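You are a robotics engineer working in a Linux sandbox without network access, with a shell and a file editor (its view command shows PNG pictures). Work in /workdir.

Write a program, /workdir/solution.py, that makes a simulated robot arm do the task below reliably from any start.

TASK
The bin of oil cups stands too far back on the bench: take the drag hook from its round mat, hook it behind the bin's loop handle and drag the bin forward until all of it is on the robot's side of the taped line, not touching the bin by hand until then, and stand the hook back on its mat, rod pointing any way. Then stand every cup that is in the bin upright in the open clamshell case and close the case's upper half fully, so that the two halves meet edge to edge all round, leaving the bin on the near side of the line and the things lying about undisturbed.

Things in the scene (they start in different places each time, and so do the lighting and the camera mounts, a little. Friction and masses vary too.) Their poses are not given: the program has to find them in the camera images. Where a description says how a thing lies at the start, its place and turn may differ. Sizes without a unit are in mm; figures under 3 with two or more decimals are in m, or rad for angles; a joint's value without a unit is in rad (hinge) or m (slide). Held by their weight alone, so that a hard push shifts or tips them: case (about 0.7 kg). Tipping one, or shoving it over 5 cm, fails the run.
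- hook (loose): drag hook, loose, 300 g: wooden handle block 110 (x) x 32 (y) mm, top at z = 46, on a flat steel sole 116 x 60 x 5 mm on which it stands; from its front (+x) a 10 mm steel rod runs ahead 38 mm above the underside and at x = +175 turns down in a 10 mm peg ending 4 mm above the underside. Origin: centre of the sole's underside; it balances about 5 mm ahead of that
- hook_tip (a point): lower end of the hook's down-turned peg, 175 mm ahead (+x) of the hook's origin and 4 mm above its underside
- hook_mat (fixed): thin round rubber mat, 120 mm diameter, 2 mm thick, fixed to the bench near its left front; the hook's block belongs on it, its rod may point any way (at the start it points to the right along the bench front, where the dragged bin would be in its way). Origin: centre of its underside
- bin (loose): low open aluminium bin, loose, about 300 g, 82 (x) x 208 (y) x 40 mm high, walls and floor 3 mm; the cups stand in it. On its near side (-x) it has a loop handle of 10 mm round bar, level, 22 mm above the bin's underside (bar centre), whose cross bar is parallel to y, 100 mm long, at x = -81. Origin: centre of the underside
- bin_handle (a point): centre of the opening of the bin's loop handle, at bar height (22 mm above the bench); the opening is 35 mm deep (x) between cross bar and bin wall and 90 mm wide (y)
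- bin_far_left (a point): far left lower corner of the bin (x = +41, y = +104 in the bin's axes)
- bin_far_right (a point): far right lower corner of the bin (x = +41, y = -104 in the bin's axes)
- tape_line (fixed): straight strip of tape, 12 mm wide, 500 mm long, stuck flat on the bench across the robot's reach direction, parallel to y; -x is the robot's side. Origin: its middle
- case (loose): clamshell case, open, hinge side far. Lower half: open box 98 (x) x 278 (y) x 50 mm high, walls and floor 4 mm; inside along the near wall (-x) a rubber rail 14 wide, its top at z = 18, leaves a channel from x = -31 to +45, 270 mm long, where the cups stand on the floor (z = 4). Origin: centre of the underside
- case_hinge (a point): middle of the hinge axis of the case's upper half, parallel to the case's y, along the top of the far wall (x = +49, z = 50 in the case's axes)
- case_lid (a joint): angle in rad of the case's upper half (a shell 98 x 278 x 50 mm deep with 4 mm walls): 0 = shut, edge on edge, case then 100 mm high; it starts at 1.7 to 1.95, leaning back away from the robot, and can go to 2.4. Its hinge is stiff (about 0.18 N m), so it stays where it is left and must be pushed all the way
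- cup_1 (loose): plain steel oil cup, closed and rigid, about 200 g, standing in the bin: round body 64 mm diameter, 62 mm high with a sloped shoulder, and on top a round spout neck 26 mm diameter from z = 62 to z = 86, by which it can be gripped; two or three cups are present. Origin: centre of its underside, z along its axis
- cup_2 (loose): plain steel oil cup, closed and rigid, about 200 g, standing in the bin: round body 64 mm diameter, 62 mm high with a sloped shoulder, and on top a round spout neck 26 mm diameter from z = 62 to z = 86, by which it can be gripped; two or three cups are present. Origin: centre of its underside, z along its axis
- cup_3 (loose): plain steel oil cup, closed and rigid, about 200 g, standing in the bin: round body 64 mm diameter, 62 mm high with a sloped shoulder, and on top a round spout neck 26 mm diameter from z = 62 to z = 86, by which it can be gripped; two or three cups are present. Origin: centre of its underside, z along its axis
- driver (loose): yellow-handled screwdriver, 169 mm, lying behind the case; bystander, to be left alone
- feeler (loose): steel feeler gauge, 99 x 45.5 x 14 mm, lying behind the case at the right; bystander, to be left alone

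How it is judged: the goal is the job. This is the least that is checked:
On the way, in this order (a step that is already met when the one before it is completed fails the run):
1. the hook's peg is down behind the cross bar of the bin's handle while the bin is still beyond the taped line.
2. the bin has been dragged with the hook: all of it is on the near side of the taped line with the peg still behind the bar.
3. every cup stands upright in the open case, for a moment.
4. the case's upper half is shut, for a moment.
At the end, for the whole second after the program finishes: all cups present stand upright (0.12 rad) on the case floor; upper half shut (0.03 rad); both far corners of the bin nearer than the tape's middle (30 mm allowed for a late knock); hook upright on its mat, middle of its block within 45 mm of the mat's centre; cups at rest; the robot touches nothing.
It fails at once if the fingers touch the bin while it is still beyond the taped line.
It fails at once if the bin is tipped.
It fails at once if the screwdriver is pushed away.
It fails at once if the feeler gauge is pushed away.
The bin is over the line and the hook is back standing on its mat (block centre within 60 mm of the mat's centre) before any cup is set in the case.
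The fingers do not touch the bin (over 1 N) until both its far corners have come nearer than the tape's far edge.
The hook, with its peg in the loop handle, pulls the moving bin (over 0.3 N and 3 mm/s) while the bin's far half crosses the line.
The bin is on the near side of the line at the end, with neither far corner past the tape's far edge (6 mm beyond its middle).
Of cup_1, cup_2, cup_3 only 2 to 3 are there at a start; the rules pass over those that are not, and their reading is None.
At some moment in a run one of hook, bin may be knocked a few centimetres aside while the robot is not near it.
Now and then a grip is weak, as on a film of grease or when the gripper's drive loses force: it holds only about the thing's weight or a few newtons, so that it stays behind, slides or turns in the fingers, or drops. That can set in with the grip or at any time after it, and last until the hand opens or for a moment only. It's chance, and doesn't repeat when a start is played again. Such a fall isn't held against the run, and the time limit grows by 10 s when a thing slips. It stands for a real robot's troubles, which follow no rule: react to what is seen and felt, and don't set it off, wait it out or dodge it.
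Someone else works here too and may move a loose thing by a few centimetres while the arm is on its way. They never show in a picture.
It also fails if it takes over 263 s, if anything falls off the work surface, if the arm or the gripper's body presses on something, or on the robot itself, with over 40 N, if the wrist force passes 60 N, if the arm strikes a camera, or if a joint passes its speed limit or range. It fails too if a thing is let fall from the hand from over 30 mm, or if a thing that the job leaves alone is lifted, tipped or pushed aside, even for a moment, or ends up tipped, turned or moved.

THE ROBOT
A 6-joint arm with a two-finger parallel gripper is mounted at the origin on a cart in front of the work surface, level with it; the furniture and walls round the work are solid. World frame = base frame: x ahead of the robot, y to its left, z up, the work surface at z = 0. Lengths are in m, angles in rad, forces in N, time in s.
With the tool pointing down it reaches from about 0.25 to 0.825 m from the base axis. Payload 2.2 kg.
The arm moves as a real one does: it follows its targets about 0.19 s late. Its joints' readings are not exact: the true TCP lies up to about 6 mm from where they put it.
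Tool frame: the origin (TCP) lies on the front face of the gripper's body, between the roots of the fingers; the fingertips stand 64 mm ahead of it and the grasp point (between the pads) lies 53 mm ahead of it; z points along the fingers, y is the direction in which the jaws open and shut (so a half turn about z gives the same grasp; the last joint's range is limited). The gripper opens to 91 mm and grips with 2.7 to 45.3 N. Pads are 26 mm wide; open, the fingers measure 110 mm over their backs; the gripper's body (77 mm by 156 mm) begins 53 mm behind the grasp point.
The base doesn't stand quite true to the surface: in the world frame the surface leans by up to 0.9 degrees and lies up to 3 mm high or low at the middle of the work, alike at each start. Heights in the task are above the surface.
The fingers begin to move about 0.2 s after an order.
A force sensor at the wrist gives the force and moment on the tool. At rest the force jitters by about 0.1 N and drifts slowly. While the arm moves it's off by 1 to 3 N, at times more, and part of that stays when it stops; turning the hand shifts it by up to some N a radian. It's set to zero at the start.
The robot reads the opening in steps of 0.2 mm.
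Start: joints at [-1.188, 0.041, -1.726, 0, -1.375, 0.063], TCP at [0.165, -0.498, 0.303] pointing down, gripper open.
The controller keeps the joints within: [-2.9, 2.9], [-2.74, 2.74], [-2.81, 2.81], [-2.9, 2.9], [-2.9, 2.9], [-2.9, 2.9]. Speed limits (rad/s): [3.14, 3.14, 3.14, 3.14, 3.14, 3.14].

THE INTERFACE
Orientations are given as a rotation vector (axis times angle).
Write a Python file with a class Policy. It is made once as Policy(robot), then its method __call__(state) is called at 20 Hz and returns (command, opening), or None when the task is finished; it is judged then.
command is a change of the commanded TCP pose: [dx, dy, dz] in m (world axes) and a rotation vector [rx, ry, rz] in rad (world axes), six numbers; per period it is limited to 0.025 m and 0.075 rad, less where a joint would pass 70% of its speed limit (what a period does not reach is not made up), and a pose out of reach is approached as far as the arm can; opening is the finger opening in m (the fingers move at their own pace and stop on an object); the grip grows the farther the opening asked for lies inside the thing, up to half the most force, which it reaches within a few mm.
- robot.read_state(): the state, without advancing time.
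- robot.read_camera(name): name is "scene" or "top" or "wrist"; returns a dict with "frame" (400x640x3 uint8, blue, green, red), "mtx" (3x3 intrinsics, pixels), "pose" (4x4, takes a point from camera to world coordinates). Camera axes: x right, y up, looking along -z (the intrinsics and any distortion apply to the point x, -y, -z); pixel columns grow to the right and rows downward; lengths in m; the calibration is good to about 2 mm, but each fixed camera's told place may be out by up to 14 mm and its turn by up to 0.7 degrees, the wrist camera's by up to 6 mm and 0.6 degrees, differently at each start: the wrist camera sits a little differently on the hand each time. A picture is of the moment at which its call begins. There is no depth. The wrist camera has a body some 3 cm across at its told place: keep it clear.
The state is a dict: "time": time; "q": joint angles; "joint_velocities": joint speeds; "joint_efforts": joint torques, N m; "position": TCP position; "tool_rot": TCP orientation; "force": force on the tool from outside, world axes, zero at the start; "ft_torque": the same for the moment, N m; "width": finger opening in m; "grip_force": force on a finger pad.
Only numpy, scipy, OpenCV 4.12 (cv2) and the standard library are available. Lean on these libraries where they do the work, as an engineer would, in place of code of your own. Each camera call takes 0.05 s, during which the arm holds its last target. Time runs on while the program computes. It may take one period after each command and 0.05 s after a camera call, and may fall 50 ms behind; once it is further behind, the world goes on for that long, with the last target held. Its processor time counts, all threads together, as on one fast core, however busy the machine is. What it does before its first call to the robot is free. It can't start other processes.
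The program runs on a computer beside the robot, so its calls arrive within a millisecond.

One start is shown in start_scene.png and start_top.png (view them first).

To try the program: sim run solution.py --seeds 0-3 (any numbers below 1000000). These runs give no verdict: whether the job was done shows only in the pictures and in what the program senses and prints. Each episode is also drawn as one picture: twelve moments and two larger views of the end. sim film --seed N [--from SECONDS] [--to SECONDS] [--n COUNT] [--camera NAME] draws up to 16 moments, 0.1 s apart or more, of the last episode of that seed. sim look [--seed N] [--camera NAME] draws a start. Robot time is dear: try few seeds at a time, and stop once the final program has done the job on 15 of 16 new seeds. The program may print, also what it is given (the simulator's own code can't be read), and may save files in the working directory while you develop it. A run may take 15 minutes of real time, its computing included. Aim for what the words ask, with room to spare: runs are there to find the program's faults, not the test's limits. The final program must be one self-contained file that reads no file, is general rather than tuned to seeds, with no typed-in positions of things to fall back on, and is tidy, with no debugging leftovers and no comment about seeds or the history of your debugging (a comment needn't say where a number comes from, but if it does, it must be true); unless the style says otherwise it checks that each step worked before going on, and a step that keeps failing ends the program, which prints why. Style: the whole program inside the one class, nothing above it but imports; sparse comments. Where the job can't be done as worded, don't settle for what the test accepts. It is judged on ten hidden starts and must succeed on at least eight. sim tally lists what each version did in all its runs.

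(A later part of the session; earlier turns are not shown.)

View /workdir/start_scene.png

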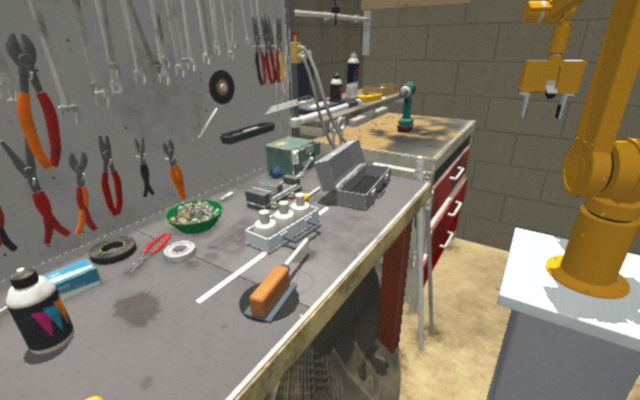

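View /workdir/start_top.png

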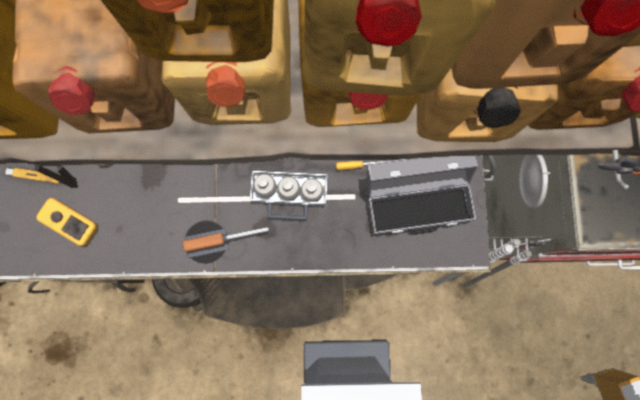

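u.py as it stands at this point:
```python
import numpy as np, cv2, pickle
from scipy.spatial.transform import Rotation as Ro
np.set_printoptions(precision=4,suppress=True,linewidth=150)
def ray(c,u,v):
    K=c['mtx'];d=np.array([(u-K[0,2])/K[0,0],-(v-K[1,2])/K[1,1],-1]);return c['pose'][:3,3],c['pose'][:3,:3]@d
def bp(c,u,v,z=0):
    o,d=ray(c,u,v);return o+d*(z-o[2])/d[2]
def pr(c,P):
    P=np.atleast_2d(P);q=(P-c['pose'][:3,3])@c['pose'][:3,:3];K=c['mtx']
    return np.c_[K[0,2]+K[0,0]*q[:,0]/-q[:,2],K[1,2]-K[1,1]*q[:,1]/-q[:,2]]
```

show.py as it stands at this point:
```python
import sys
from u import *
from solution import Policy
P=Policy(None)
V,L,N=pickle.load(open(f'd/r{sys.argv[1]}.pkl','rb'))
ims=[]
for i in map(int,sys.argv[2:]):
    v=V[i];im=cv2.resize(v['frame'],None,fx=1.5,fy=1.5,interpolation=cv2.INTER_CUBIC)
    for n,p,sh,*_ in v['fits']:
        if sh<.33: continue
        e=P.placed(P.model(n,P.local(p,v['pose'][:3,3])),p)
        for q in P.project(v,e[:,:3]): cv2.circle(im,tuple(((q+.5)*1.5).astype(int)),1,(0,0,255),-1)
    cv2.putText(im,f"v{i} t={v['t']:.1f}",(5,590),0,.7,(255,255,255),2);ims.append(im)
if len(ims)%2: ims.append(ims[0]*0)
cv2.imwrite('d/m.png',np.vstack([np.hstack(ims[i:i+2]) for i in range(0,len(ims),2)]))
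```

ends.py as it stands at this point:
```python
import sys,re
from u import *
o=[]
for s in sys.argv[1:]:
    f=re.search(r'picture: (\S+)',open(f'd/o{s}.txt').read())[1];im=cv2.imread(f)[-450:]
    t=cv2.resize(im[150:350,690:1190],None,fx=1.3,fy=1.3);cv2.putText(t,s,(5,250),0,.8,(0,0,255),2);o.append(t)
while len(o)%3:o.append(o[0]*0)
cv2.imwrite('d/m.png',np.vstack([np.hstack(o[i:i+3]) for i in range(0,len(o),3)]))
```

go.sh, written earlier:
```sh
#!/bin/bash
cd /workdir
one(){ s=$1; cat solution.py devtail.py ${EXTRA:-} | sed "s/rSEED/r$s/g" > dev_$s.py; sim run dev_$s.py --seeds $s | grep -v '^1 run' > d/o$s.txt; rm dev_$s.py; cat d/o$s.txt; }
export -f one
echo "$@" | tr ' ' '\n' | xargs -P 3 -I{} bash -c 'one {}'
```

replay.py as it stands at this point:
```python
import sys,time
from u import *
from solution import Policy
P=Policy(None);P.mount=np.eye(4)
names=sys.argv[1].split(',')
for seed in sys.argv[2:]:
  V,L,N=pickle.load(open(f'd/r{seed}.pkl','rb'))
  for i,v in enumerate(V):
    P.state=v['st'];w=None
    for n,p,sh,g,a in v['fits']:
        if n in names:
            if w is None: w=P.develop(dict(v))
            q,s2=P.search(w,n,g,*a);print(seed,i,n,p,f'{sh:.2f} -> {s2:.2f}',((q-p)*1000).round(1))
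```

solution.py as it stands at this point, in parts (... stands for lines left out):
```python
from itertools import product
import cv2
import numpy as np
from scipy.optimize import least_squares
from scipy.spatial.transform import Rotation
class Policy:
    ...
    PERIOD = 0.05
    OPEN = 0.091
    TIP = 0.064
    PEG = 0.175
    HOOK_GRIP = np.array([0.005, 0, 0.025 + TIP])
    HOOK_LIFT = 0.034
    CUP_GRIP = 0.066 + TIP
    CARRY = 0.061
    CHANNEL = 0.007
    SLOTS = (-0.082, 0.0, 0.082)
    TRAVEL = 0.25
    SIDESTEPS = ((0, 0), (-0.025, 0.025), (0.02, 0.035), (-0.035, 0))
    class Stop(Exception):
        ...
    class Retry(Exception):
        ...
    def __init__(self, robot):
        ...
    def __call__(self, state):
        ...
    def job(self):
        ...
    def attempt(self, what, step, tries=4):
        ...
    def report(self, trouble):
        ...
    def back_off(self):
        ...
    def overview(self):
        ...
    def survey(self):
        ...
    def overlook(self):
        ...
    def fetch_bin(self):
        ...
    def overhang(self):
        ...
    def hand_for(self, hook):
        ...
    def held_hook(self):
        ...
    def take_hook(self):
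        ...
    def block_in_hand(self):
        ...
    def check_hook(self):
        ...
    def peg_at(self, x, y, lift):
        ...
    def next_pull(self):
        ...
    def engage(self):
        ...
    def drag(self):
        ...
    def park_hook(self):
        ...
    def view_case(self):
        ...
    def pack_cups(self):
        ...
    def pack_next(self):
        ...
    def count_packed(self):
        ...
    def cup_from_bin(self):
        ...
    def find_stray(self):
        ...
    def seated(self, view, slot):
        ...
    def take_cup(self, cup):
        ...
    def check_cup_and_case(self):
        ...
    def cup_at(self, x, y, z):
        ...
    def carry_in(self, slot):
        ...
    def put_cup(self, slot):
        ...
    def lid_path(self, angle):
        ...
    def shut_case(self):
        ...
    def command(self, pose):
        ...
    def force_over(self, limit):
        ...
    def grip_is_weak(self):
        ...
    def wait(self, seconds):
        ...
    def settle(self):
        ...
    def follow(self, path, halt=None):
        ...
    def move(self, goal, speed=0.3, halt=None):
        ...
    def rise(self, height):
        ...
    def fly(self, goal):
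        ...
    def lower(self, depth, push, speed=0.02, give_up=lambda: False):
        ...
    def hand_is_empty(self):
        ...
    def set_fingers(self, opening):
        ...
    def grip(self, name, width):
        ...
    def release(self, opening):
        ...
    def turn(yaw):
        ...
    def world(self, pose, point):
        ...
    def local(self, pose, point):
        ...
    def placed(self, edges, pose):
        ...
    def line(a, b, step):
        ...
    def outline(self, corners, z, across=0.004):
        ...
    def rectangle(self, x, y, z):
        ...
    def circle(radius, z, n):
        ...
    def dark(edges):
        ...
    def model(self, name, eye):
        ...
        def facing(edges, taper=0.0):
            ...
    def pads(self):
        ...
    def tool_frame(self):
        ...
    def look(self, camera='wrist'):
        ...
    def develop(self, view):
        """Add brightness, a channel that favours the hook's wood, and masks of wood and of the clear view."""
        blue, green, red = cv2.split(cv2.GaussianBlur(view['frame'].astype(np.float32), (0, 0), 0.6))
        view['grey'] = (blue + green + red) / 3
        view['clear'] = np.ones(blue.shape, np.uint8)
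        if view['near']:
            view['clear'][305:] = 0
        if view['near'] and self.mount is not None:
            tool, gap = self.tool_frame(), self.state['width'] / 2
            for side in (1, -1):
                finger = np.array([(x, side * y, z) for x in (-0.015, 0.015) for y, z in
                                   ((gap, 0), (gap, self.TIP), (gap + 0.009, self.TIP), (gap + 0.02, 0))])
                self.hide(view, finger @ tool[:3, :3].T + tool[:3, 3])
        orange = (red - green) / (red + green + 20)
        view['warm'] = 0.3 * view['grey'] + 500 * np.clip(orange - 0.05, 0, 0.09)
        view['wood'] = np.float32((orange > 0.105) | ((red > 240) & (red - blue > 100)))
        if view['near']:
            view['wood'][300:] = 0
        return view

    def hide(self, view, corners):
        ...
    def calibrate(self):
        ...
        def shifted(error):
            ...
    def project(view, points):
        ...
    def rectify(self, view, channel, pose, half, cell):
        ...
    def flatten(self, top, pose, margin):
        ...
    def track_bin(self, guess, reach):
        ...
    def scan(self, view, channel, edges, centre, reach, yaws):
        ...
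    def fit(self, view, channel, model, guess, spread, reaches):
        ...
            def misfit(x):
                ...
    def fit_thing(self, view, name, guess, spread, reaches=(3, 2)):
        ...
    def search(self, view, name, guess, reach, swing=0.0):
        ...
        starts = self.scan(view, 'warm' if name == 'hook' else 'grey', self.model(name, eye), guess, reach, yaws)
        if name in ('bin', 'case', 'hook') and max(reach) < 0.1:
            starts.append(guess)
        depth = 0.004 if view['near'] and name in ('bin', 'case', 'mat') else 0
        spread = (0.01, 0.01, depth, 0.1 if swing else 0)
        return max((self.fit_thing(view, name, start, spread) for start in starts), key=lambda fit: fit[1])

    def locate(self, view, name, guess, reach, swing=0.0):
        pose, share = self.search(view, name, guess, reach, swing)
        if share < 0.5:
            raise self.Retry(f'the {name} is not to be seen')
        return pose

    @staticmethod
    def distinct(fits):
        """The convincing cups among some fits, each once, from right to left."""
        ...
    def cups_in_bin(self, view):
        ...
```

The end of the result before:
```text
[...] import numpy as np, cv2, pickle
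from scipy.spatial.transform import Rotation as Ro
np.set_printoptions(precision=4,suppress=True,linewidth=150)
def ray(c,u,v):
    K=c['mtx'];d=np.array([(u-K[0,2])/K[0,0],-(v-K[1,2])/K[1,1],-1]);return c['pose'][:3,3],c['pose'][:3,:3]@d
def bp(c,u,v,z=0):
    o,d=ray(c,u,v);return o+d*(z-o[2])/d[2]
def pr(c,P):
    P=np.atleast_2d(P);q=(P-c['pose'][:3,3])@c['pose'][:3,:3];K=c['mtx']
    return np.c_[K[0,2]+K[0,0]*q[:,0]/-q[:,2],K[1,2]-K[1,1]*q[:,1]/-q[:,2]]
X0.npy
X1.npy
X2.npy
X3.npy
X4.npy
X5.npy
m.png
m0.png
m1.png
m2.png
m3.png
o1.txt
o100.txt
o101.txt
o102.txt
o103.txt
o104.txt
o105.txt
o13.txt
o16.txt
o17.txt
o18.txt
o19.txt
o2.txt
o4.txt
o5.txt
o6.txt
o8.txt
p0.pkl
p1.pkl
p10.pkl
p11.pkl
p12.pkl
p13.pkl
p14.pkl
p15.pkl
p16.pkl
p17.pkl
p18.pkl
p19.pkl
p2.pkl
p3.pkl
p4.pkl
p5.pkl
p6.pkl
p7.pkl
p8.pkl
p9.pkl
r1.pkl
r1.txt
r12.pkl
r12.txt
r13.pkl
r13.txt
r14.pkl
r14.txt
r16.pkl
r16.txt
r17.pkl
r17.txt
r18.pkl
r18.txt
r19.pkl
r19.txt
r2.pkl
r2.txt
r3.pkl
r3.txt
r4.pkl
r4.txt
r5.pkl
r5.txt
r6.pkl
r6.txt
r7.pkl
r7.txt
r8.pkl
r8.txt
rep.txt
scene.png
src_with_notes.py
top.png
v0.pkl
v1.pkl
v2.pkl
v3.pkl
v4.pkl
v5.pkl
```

```bash
cd /workdir; ./go.sh 103; python3 - <<'E'
from u import *
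V,L,N=pickle.load(open('d/r103.pkl','rb'))
for i,v in enumerate(V):
    for n,p,sh,g,a in v['fits']:
        if n in('tape','bin','mat'): print(i,n,p,round(sh,2),g)
E
python3 show.py 103 3 4
```

View /workdir/d/m.png

```text
seed 103: ran (27.51 s, 2.41 s of it while the program computed)
  peaks (forces smoothed over 0.04 s; joint_speed as a share of its limit): {'wrist_N': 0.93, 'joint_speed': 0.27}; upsets: ['case was moved 18 mm at 3.5 s', 'bin knocked at 21.9 s']
  printed:
    8 s: looking from close by: the tape is not to be seen
    14 s: looking from close by: the tape is not to be seen
    20 s: looking from close by: the tape is not to be seen
    26 s: looking from close by: the tape is not to be seen
    Stopped at 26 s: looking from close by keeps failing
seed 103 drawn, picture: /workdir/pics/film_55_103.png
1 mat [ 0.5588  0.444   0.     -1.7055] 0.83 [ 0.568   0.4403  0.     -1.7055]
3 bin [ 0.6834  0.2397  0.0023 -0.0392] 0.94 [0.6888 0.2256 0.     0.    ]
4 mat [ 0.5564  0.4253  0.0053 -1.7055] 0.89 [ 0.5588  0.444   0.     -1.7055]
4 tape [0.6484 0.0397 0.0023 0.0083] 0.27 [0.6534 0.2397 0.0023 0.    ]
6 bin [ 0.6832  0.2399  0.002  -0.0399] 0.98 [0.6888 0.2256 0.     0.    ]
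7 mat [ 0.5564  0.4254  0.0054 -1.7055] 0.84 [ 0.5588  0.444   0.     -1.7055]
7 tape [ 0.648   0.0459  0.002  -0.0053] 0.17 [0.6532 0.2399 0.002  0.    ]
9 bin [ 0.6834  0.2398  0.0019 -0.0383] 0.95 [0.6888 0.2256 0.     0.    ]
10 mat [ 0.5563  0.4252  0.0048 -1.7055] 0.83 [ 0.5588  0.444   0.     -1.7055]
10 tape [0.6483 0.0558 0.0019 0.0079] 0.17 [0.6534 0.2398 0.0019 0.    ]
12 bin [ 0.6832  0.2398  0.0021 -0.0404] 0.96 [0.6888 0.2255 0.     0.    ]
13 mat [ 0.556   0.4254  0.0047 -1.7055] 0.86 [ 0.5588  0.444   0.     -1.7055]
13 tape [0.6481 0.0398 0.0021 0.0011] 0.24 [0.6532 0.2398 0.0021 0.    ]
```

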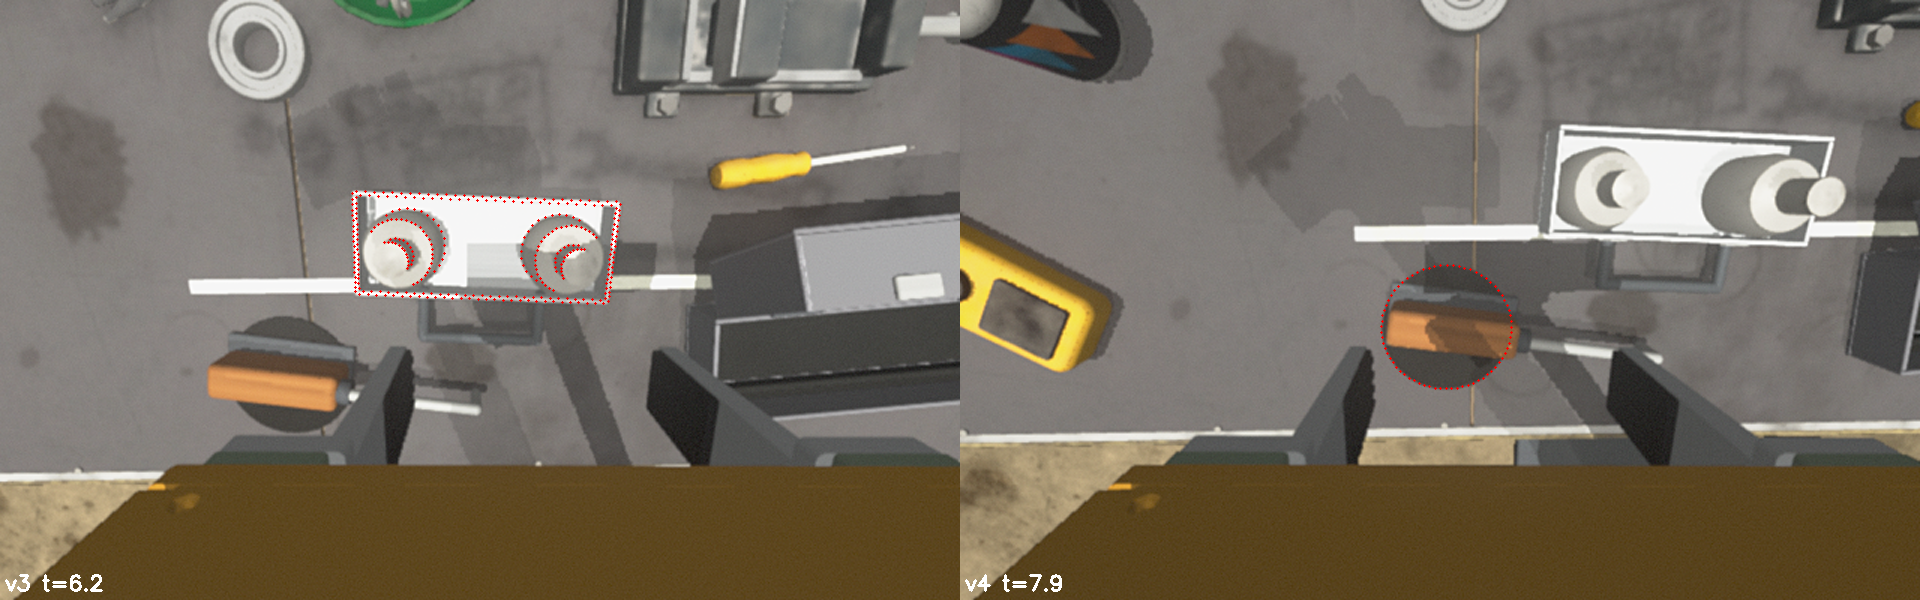

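```bash
cd /workdir; python3 - <<'E'
s=open('solution.py').read()
a='''        view['clear'] = np.ones(blue.shape, np.uint8)
'''
b='''        view['clear'] = np.pad(np.ones_like(blue[1:-1, 1:-1], np.uint8), 1)
'''
assert a in s; open('solution.py','w').write(s.replace(a,b))
E
cat > tapetest.py <<'E'
import glob
from u import *
from itertools import product
from solution import Policy
P=Policy(None);P.mount=np.eye(4)
for f in sorted(glob.glob('d/r*.pkl')):
  V,L,N=pickle.load(open(f,'rb'));b=None
  for i,v in enumerate(V):
    if 'fits' not in v: continue
    for n,p,sh,*r in v['fits']:
        if n=='bin': b=p
        if n=='tape' and b is not None and v['near']:
            P.state=v['st'];w=P.develop(dict(v))
            P.hide(w,[P.world(b,c) for c in product((-0.05, 0.05), (-0.113, 0.113), (0, 0.04))])
            q,s2=P.search(w,'tape',np.r_[b[0]-.03,b[1:3],0],(0.09,0.2),0.02)
            print(f,i,p,f'{sh:.2f} -> {s2:.2f}',q,'bin',b[:2], 'rel',(q-b)[:2])
E
python3 tapetest.py
```

```text
d/r1.pkl 4 [0.6511 0.2687 0.0005 0.0134] 0.68 -> 0.84 [0.6513 0.2611 0.0005 0.0133] bin [0.6741 0.1472] rel [-0.0229  0.1138]
d/r103.pkl 4 [0.6484 0.0397 0.0023 0.0083] 0.27 -> 0.79 [0.6463 0.2573 0.0023 0.0099] bin [0.6834 0.2397] rel [-0.0371  0.0176]
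d/r103.pkl 7 [ 0.648   0.0459  0.002  -0.0053] 0.17 -> 0.68 [0.6464 0.2571 0.002  0.0089] bin [0.6832 0.2399] rel [-0.0368  0.0172]
d/r103.pkl 10 [0.6483 0.0558 0.0019 0.0079] 0.17 -> 0.66 [0.6462 0.2569 0.0019 0.0102] bin [0.6834 0.2398] rel [-0.0372  0.0171]
d/r103.pkl 13 [0.6481 0.0398 0.0021 0.0011] 0.24 -> 0.74 [0.6464 0.2573 0.0021 0.0083] bin [0.6832 0.2398] rel [-0.0368  0.0175]
d/r12.pkl 4 [0.6489 0.2483 0.0009 0.0133] 0.97 -> 0.97 [0.6489 0.2482 0.0009 0.0134] bin [0.7122 0.1993] rel [-0.0633  0.0488]
d/r13.pkl 4 [0.6613 0.2565 0.0019 0.01  ] 0.62 -> 0.80 [0.6614 0.2565 0.0019 0.0104] bin [0.684  0.2127] rel [-0.0226  0.0438]
d/r14.pkl 4 [0.6542 0.2625 0.0034 0.0122] 0.76 -> 0.79 [0.6545 0.2592 0.0034 0.0125] bin [0.6986 0.2228] rel [-0.0441  0.0363]
d/r16.pkl 4 [0.6449 0.2588 0.0011 0.0121] 0.78 -> 0.90 [0.645  0.2587 0.0011 0.0129] bin [0.6886 0.147 ] rel [-0.0436  0.1117]
d/r17.pkl 4 [0.6517 0.2598 0.0017 0.0101] 0.68 -> 0.79 [0.6517 0.2598 0.0017 0.0104] bin [0.6855 0.2077] rel [-0.0338  0.0521]
d/r18.pkl 4 [0.6541 0.2583 0.0024 0.0115] 0.95 -> 0.98 [0.6541 0.2583 0.0024 0.0115] bin [0.7084 0.2188] rel [-0.0544  0.0395]
d/r19.pkl 4 [0.658  0.2592 0.0031 0.0104] 0.63 -> 0.80 [0.6583 0.2592 0.0031 0.0117] bin [0.6849 0.2342] rel [-0.0267  0.025 ]
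d/r2.pkl 4 [0.6565 0.2576 0.001  0.0101] 0.82 -> 0.82 [0.6565 0.2576 0.001  0.0101] bin [0.6982 0.1455] rel [-0.0418  0.1121]
d/r3.pkl 3 [ 0.6498  0.2194 -0.0004  0.    ] 0.40 -> 0.71 [ 0.6506  0.2709 -0.0004  0.0129] bin [0.6872 0.1648] rel [-0.0366  0.1061]
d/r4.pkl 4 [0.6501 0.2883 0.0011 0.0121] 0.88 -> 0.91 [0.6504 0.2597 0.0011 0.0115] bin [0.7034 0.1808] rel [-0.053  0.079]
d/r5.pkl 4 [0.6513 0.2601 0.0005 0.0097] 0.85 -> 0.96 [0.6511 0.2599 0.0005 0.0082] bin [0.7009 0.1147] rel [-0.0497  0.1453]
d/r6.pkl 4 [0.6547 0.2583 0.0041 0.0106] 0.70 -> 0.80 [0.6547 0.2583 0.0041 0.0104] bin [0.687  0.2324] rel [-0.0323  0.0259]
d/r7.pkl 4 [0.6575 0.2578 0.0024 0.0123] 0.90 -> 0.98 [0.6574 0.2578 0.0024 0.0123] bin [0.7122 0.2186] rel [-0.0548  0.0392]
d/r8.pkl 4 [0.6505 0.2682 0.0011 0.0098] 0.79 -> 0.89 [0.6508 0.258  0.0011 0.0116] bin [0.6959 0.1283] rel [-0.045   0.1297]
```

```bash
cd /workdir; python3 replay.py case,hook,bin,mat 1 2 6 13 16 103 2>&1 | python3 -c "
import sys,re
n=0
for l in sys.stdin:
    m=re.search(r'([\d.]+) -> ([\d.]+) \[(.*)\]',l)
    if not m: print(l,end='');continue
    n+=1;d=[float(x) for x in m[3].split()]
    if max(map(abs,d[:3]))>1.5 or float(m[2])<float(m[1])-.05: print(l,end='')
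print(n,'fits')"
cat > sv.py <<'E'

class Policy(Policy):
    def fetch_bin(self):
        for i,v in enumerate(self.V):
            print(' ; '.join(f'{n} {sh:.2f}' for n,p,sh,*_ in v['fits']),end=' | ')
        print('\ntape',self.tape,'bin',self.bin,'cups',len(self.cups))
        raise self.Stop('probe')
        yield
E
EXTRA=sv.py ./go.sh 200 201 202 203 204 205 206 207 208 209 210 211 | grep -v -e peaks -e drawn -e printed -e probe
```

```text
1 1 hook [ 0.5665  0.3958  0.0082 -1.6651] 0.90 -> 0.90 [-8.2 11.6 -8.2  0. ]
2 1 hook [ 0.5589  0.384   0.0057 -1.4926] 0.95 -> 0.94 [12.7  2.2 -5.7  0. ]
2 2 case [ 0.5599 -0.1361 -0.0009 -0.0883] 0.96 -> 0.96 [-16.    9.2   0.    0.4]
6 1 hook [ 0.5503  0.3589  0.0057 -1.8137] 0.90 -> 0.90 [ -1.1 -11.   -5.7   0. ]
13 1 hook [ 0.5587  0.4614  0.0047 -1.5274] 0.89 -> 0.88 [-0.1  0.7 -4.7  0.5]
13 1 mat [ 0.5606  0.4542  0.     -1.5274] 0.87 -> 0.87 [-0.3 -1.4  4.7  0. ]
13 5 hook [ 0.5429  0.4532  0.0047 -1.5135] 0.99 -> 0.82 [ 0.2 -2.9  0.  -0.3]
13 8 hook [ 0.5444  0.4521  0.0047 -1.5217] 0.85 -> 0.75 [ 0.1 -0.1  0.  -2.3]
13 28 case [ 0.6071 -0.1057 -0.0008 -0.0467] 0.91 -> 0.84 [-0.   0.   0.  -0.2]
13 30 case [ 0.6064 -0.1056 -0.0022 -0.0457] 0.90 -> 0.84 [ 0.4 -0.5  0.5 -1.7]
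13 34 case [ 0.6069 -0.1057 -0.0011 -0.0467] 0.91 -> 0.84 [-0.  -0.   0.  -0.2]
13 41 hook [0.5537 0.4892 0.0047 3.1094] 0.69 -> 0.63 [-0.  -0.1  0.   1.4]
13 45 hook [0.5497 0.4457 0.0047 3.1334] 0.68 -> 0.56 [ 0.5 -1.2  0.  -9.7]
16 1 hook [ 0.5341  0.3689  0.0058 -1.4655] 0.90 -> 0.84 [  1.4   0.6  -5.8 -10.3]
16 1 mat [ 0.5304  0.3584  0.     -1.4655] 0.87 -> 0.87 [-0.4 -1.1  5.8  0. ]
16 7 hook [ 0.5428  0.3827  0.0058 -1.4524] 0.98 -> 0.89 [ 0.1 -0.5  0.  -0.1]
16 30 case [ 0.5589 -0.1771 -0.0008 -0.0218] 0.98 -> 0.90 [-0. -0. -0.  0.]
16 36 case [ 0.559  -0.1771 -0.0007 -0.0211] 0.96 -> 0.90 [-0.   0.  -0.  -0.1]
16 40 hook [0.5364 0.3722 0.0058 3.1183] 0.71 -> 0.62 [-0.2  0.3  0.   0.8]
145 fits
seed 202: ran (8.78 s, 1.48 s of it while the program computed)
     | case 0.95 ; hook 0.94 ; mat 0.80 | case 0.90 | bin 0.93 ; cup 0.95 ; cup 0.32 ; cup 0.90 ; cup 0.25 ; cup 0.22 | mat 0.75 ; tape 0.89 | 
    tape [0.6517 0.2574 0.0017 0.0116] bin [ 0.6979  0.1788  0.0017 -0.049 ] cups 2
seed 200: ran (9.17 s, 1.72 s of it while the program computed)
     | case 0.95 ; hook 0.90 ; mat 0.80 | case 0.94 | bin 0.92 ; cup 0.92 ; cup 0.32 ; cup 0.94 ; cup 0.27 ; cup 0.98 | mat 0.69 ; tape 0.68 | 
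    tape [0.6538 0.2717 0.0018 0.0101] bin [ 0.6997  0.2091  0.0018 -0.0628] cups 3
seed 201: ran (8.94 s, 1.69 s of it while the program computed)
     | case 0.80 ; hook 0.90 ; mat 0.69 | case 0.97 | bin 0.91 ; cup 0.92 ; cup 0.31 ; cup 0.88 ; cup 0.38 ; cup 0.95 | mat 0.74 ; tape 0.91 | 
    tape [0.6533 0.2579 0.0006 0.012 ] bin [0.6553 0.1201 0.0006 0.0628] cups 3
seed 203: ran (8.86 s, 1.71 s of it while the program computed)
     | case 0.93 ; hook 0.80 ; mat 0.79 | case 0.89 | bin 0.97 ; cup 0.89 ; cup 0.27 ; cup 0.17 ; cup 0.28 ; cup 0.90 | mat 0.76 ; tape 0.52 | 
    tape [0.6594 0.3276 0.001  0.0108] bin [0.6653 0.1416 0.001  0.0529] cups 2
seed 205: ran (8.58 s, 1.48 s of it while the program computed)
     | case 0.74 ; hook 0.88 ; mat 0.87 | case 0.84 | bin 0.92 ; cup 0.94 ; cup 0.31 ; cup 0.92 ; cup 0.19 ; cup 0.21 | mat 0.79 ; tape 0.87 | 
    tape [0.6477 0.2588 0.0013 0.0118] bin [ 0.6697  0.1331  0.0013 -0.0384] cups 2
seed 204: ran (9.04 s, 1.64 s of it while the program computed)
     | case 0.91 ; hook 0.90 ; mat 0.84 | case 0.96 | bin 0.98 ; cup 0.28 ; cup 0.28 ; cup 0.94 ; cup 0.32 ; cup 0.92 | mat 0.80 ; tape 0.62 | 
    tape [0.6478 0.2512 0.0019 0.0138] bin [0.6685 0.1718 0.0019 0.013 ] cups 2
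seed 206: ran (8.97 s, 1.77 s of it while the program computed)
     | case 0.80 ; hook 0.90 ; mat 0.84 | case 0.94 | bin 0.98 ; cup 0.15 ; cup 0.29 ; cup 0.84 ; cup 0.30 ; cup 0.90 | mat 0.82 ; tape 0.99 | 
    tape [0.6469 0.2497 0.0009 0.0128] bin [0.7086 0.1214 0.0009 0.0245] cups 2
seed 208: ran (9.05 s, 1.75 s of it while the program computed)
     | case 0.92 ; hook 0.90 ; mat 0.89 | case 0.95 | bin 0.98 ; cup 0.88 ; cup 0.35 ; cup 0.97 ; cup 0.33 ; cup 0.29 | mat 0.86 ; tape 0.79 | 
    tape [0.6585 0.2562 0.0012 0.0114] bin [ 0.6826  0.1734  0.0012 -0.062 ] cups 2
seed 207: ran (8.68 s, 1.43 s of it while the program computed)
     | case 0.90 ; hook 0.88 ; mat 0.81 | case 0.97 | bin 0.98 ; cup 0.80 ; cup 0.38 ; cup 0.90 ; cup 0.33 ; cup 0.79 | mat 0.82 ; tape 0.62 | 
    tape [0.6525 0.2612 0.0005 0.0131] bin [ 0.711   0.147   0.0005 -0.0153] cups 3
seed 209: ran (9.12 s, 1.52 s of it while the program computed)
     | case 0.89 ; hook 0.90 ; mat 0.87 | case 0.94 | bin 0.99 ; cup 0.94 ; cup 0.36 ; cup 0.95 ; cup 0.38 ; cup 0.94 | mat 0.80 ; tape 0.80 | 
    tape [0.658  0.2588 0.0021 0.0123] bin [ 0.6712  0.2038  0.0021 -0.0459] cups 3
seed 210: ran (9.29 s, 1.74 s of it while the program computed)
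     | case 0.91 ; hook 0.93 ; mat 0.76 | case 0.94 | bin 0.93 ; cup 0.85 ; cup 0.32 ; cup 0.92 ; cup 0.34 ; cup 0.92 | mat 0.70 ; tape 0.87 | 
    tape [0.6563 0.2582 0.0033 0.0133] bin [0.7004 0.2346 0.0033 0.0852] cups 3
seed 211: ran (8.92 s, 1.42 s of it while the program computed)
     | case 0.67 ; hook 0.96 ; mat 0.77 | case 0.97 | bin 0.99 ; cup 0.72 ; cup 0.46 ; cup 0.91 ; cup 0.35 ; cup 0.32 | mat 0.90 ; tape 0.98 | 
    tape [0.66   0.2575 0.003  0.01  ] bin [ 0.7143  0.2557  0.003  -0.0576] cups 2
```

```bash
cd /workdir; python3 show.py 203 4 && cp d/m.png d/m0.png; python3 show.py 204 4 && cp d/m.png d/m1.png;python3 show.py 207 4 && cp d/m.png d/m2.png; python3 show.py 200 4 && cp d/m.png d/m3.png; python3 -c "
from u import *
i=[cv2.imread(f'd/m{k}.png')[:480,:960] for k in range(4)]
cv2.imwrite('d/m.png',np.vstack([np.hstack(i[:2]),np.hstack(i[2:])]))"
cp d/src_with_notes.py old_src.py; sed 's/from solution/from old_src/' replay.py > replay_old.py
diff <(python3 replay_old.py case,hook 13 16 | sed 's/.*-> //;s/ .*//') <(python3 replay.py case,hook 13 16| sed 's/.*-> //;s/ .*//'); rm old_src.py replay_old.py
```

View /workdir/d/m.png

```text
7,8c7,8
< 0.67
< 0.85
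---
> 0.69
> 0.84
11c11
< 0.85
---
> 0.84
20c20
< 0.83
---
> 0.84
23c23
< 0.91
---
> 0.89
26c26
< 0.91
---
> 0.90
```

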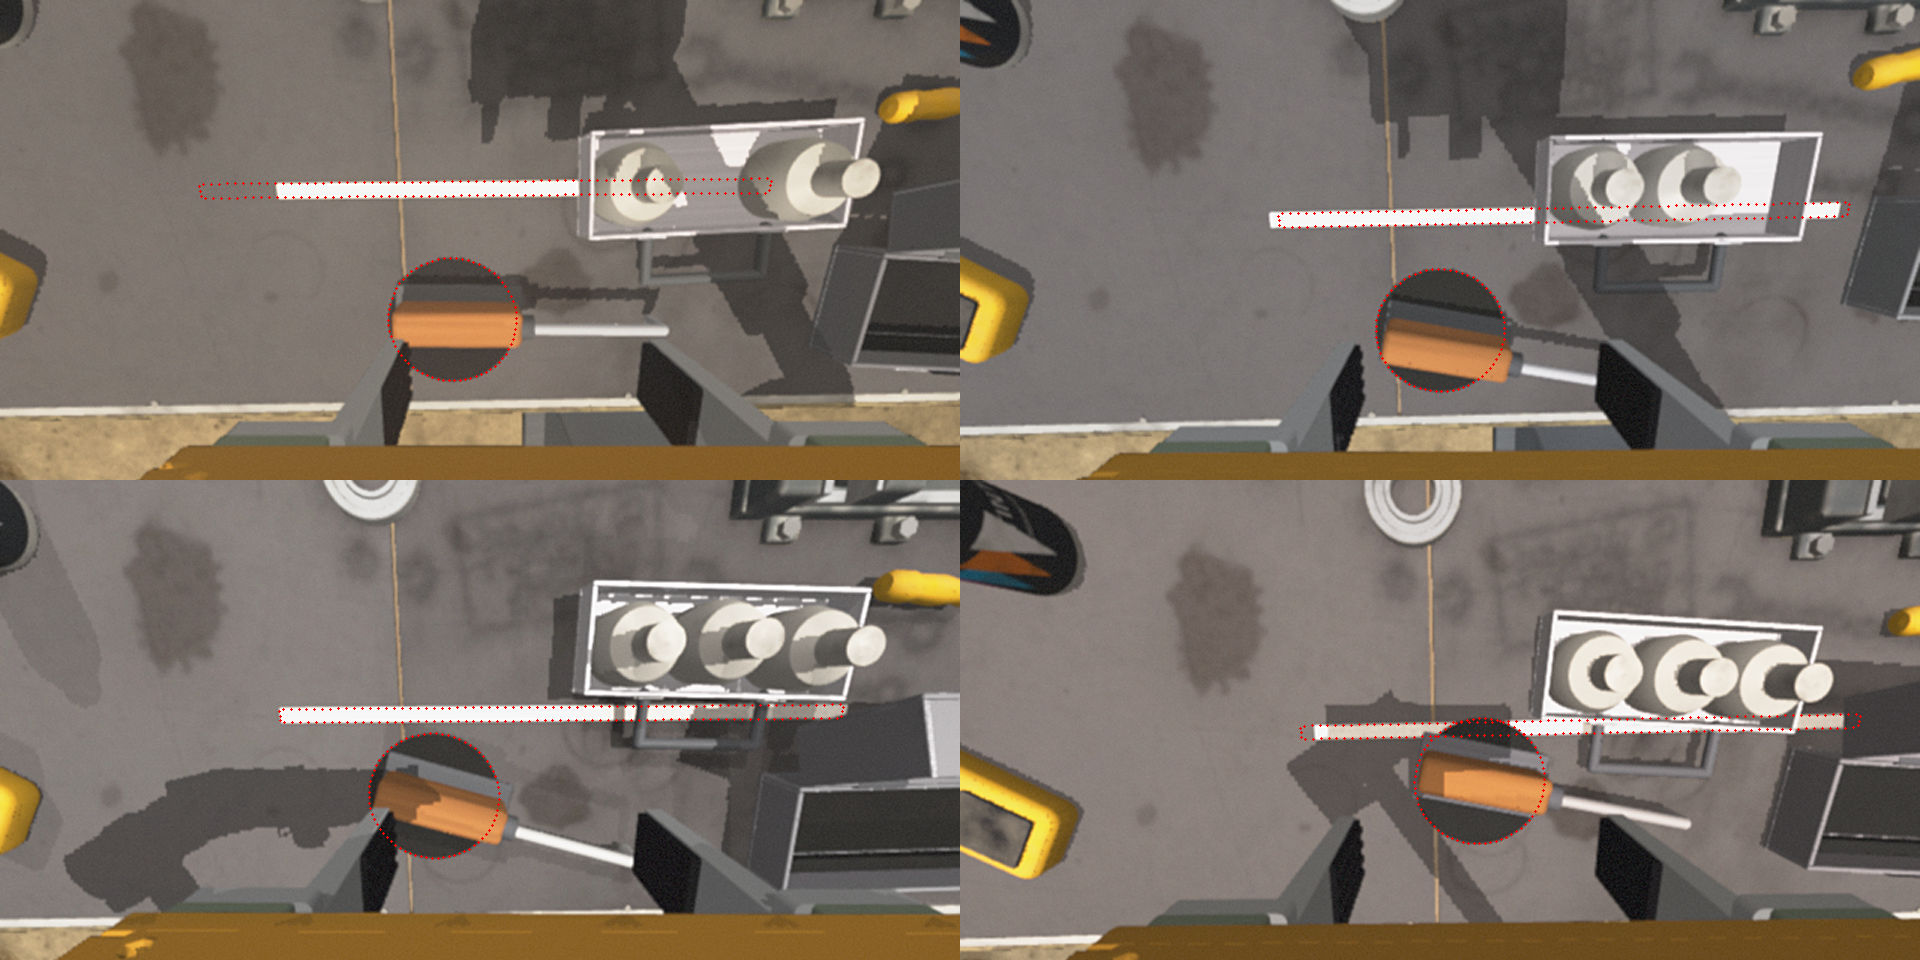

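```bash
cd /workdir; python3 - <<'E'
s=open('solution.py').read()
a='''    def locate(self, view, name, guess, reach, swing=0.0):
        pose, share = self.search(view, name, guess, reach, swing)
        if share < 0.5:
'''
b='''    def locate(self, view, name, guess, reach, swing=0.0):
        pose, share = self.search(view, name, guess, reach, swing)
        if share < (0.3 if name == 'tape' else 0.5):
'''
assert a in s; open('solution.py','w').write(s.replace(a,b))
E
md5sum solution.py
cat > acc.sh <<'E'
#!/bin/bash
cd /workdir
printf '%s\n' "$@" | xargs -P3 -I{} sh -c 'sim run solution.py --seeds {} > d/o{}.txt 2>&1'
for s in "$@"; do grep -v -e drawn -e '^1 run' d/o$s.txt | sed 's/(forces smoothed.*limit)//'; done; python3 ends.py "$@"
E
chmod +x acc.sh; ./acc.sh 110 111 112 113 114 115
```

View /workdir/d/m.png

```text
9ae006a3ff7f797cb1373164b8e251db  solution.py
seed 110: ran (108.09 s, 3.54 s of it while the program computed)
  peaks : {'wrist_N': 12.32, 'joint_speed': 0.4}; upsets: ['bin knocked at 49.1 s']
seed 111: ran (111.92 s, 2.48 s of it while the program computed)
  peaks : {'wrist_N': 22.52, 'joint_speed': 0.42}; upsets: ['hook knocked at 28.0 s']
  printed:
    19 s: the peg does not go down into the handle
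seed 112: ran (114.78 s, 2.73 s of it while the program computed)
  peaks : {'wrist_N': 14.74, 'joint_speed': 0.39}; upsets: ['hook knocked at 50.3 s']
  printed:
    93 s: leaving bin and hook in place: the fingers met something beside the hook
    99 s: leaving bin and hook in place: the fingers met something beside the hook
    106 s: leaving bin and hook in place: the fingers met something beside the hook
    112 s: leaving bin and hook in place: the fingers met something beside the hook
    Stopped at 113 s: leaving bin and hook in place keeps failing
seed 113: ran (40.53 s, 2.12 s of it while the program computed)
  peaks : {'wrist_N': 17.46, 'joint_speed': 0.41}
  printed:
    23 s: the bin does not follow the hook
    34 s: bringing the bin forward: the bin is not to be seen
    35 s: bringing the bin forward: the bin is not to be seen
    36 s: bringing the bin forward: the bin is not to be seen
    37 s: bringing the bin forward: the bin is not to be seen
    38 s: bringing the bin forward: the bin is not to be seen
    39 s: bringing the bin forward: the bin is not to be seen
    Stopped at 39 s: bringing the bin forward keeps failing
seed 114: ran (91.64 s, 2.19 s of it while the program computed)
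  peaks : {'wrist_N': 13.24, 'joint_speed': 0.43}; upsets: ['hook knocked at 8.4 s']
seed 115: ran (121.74 s, 2.84 s of it while the program computed)
  peaks : {'wrist_N': 13.03, 'joint_speed': 0.41}; upsets: ['hook knocked at 36.1 s']
```

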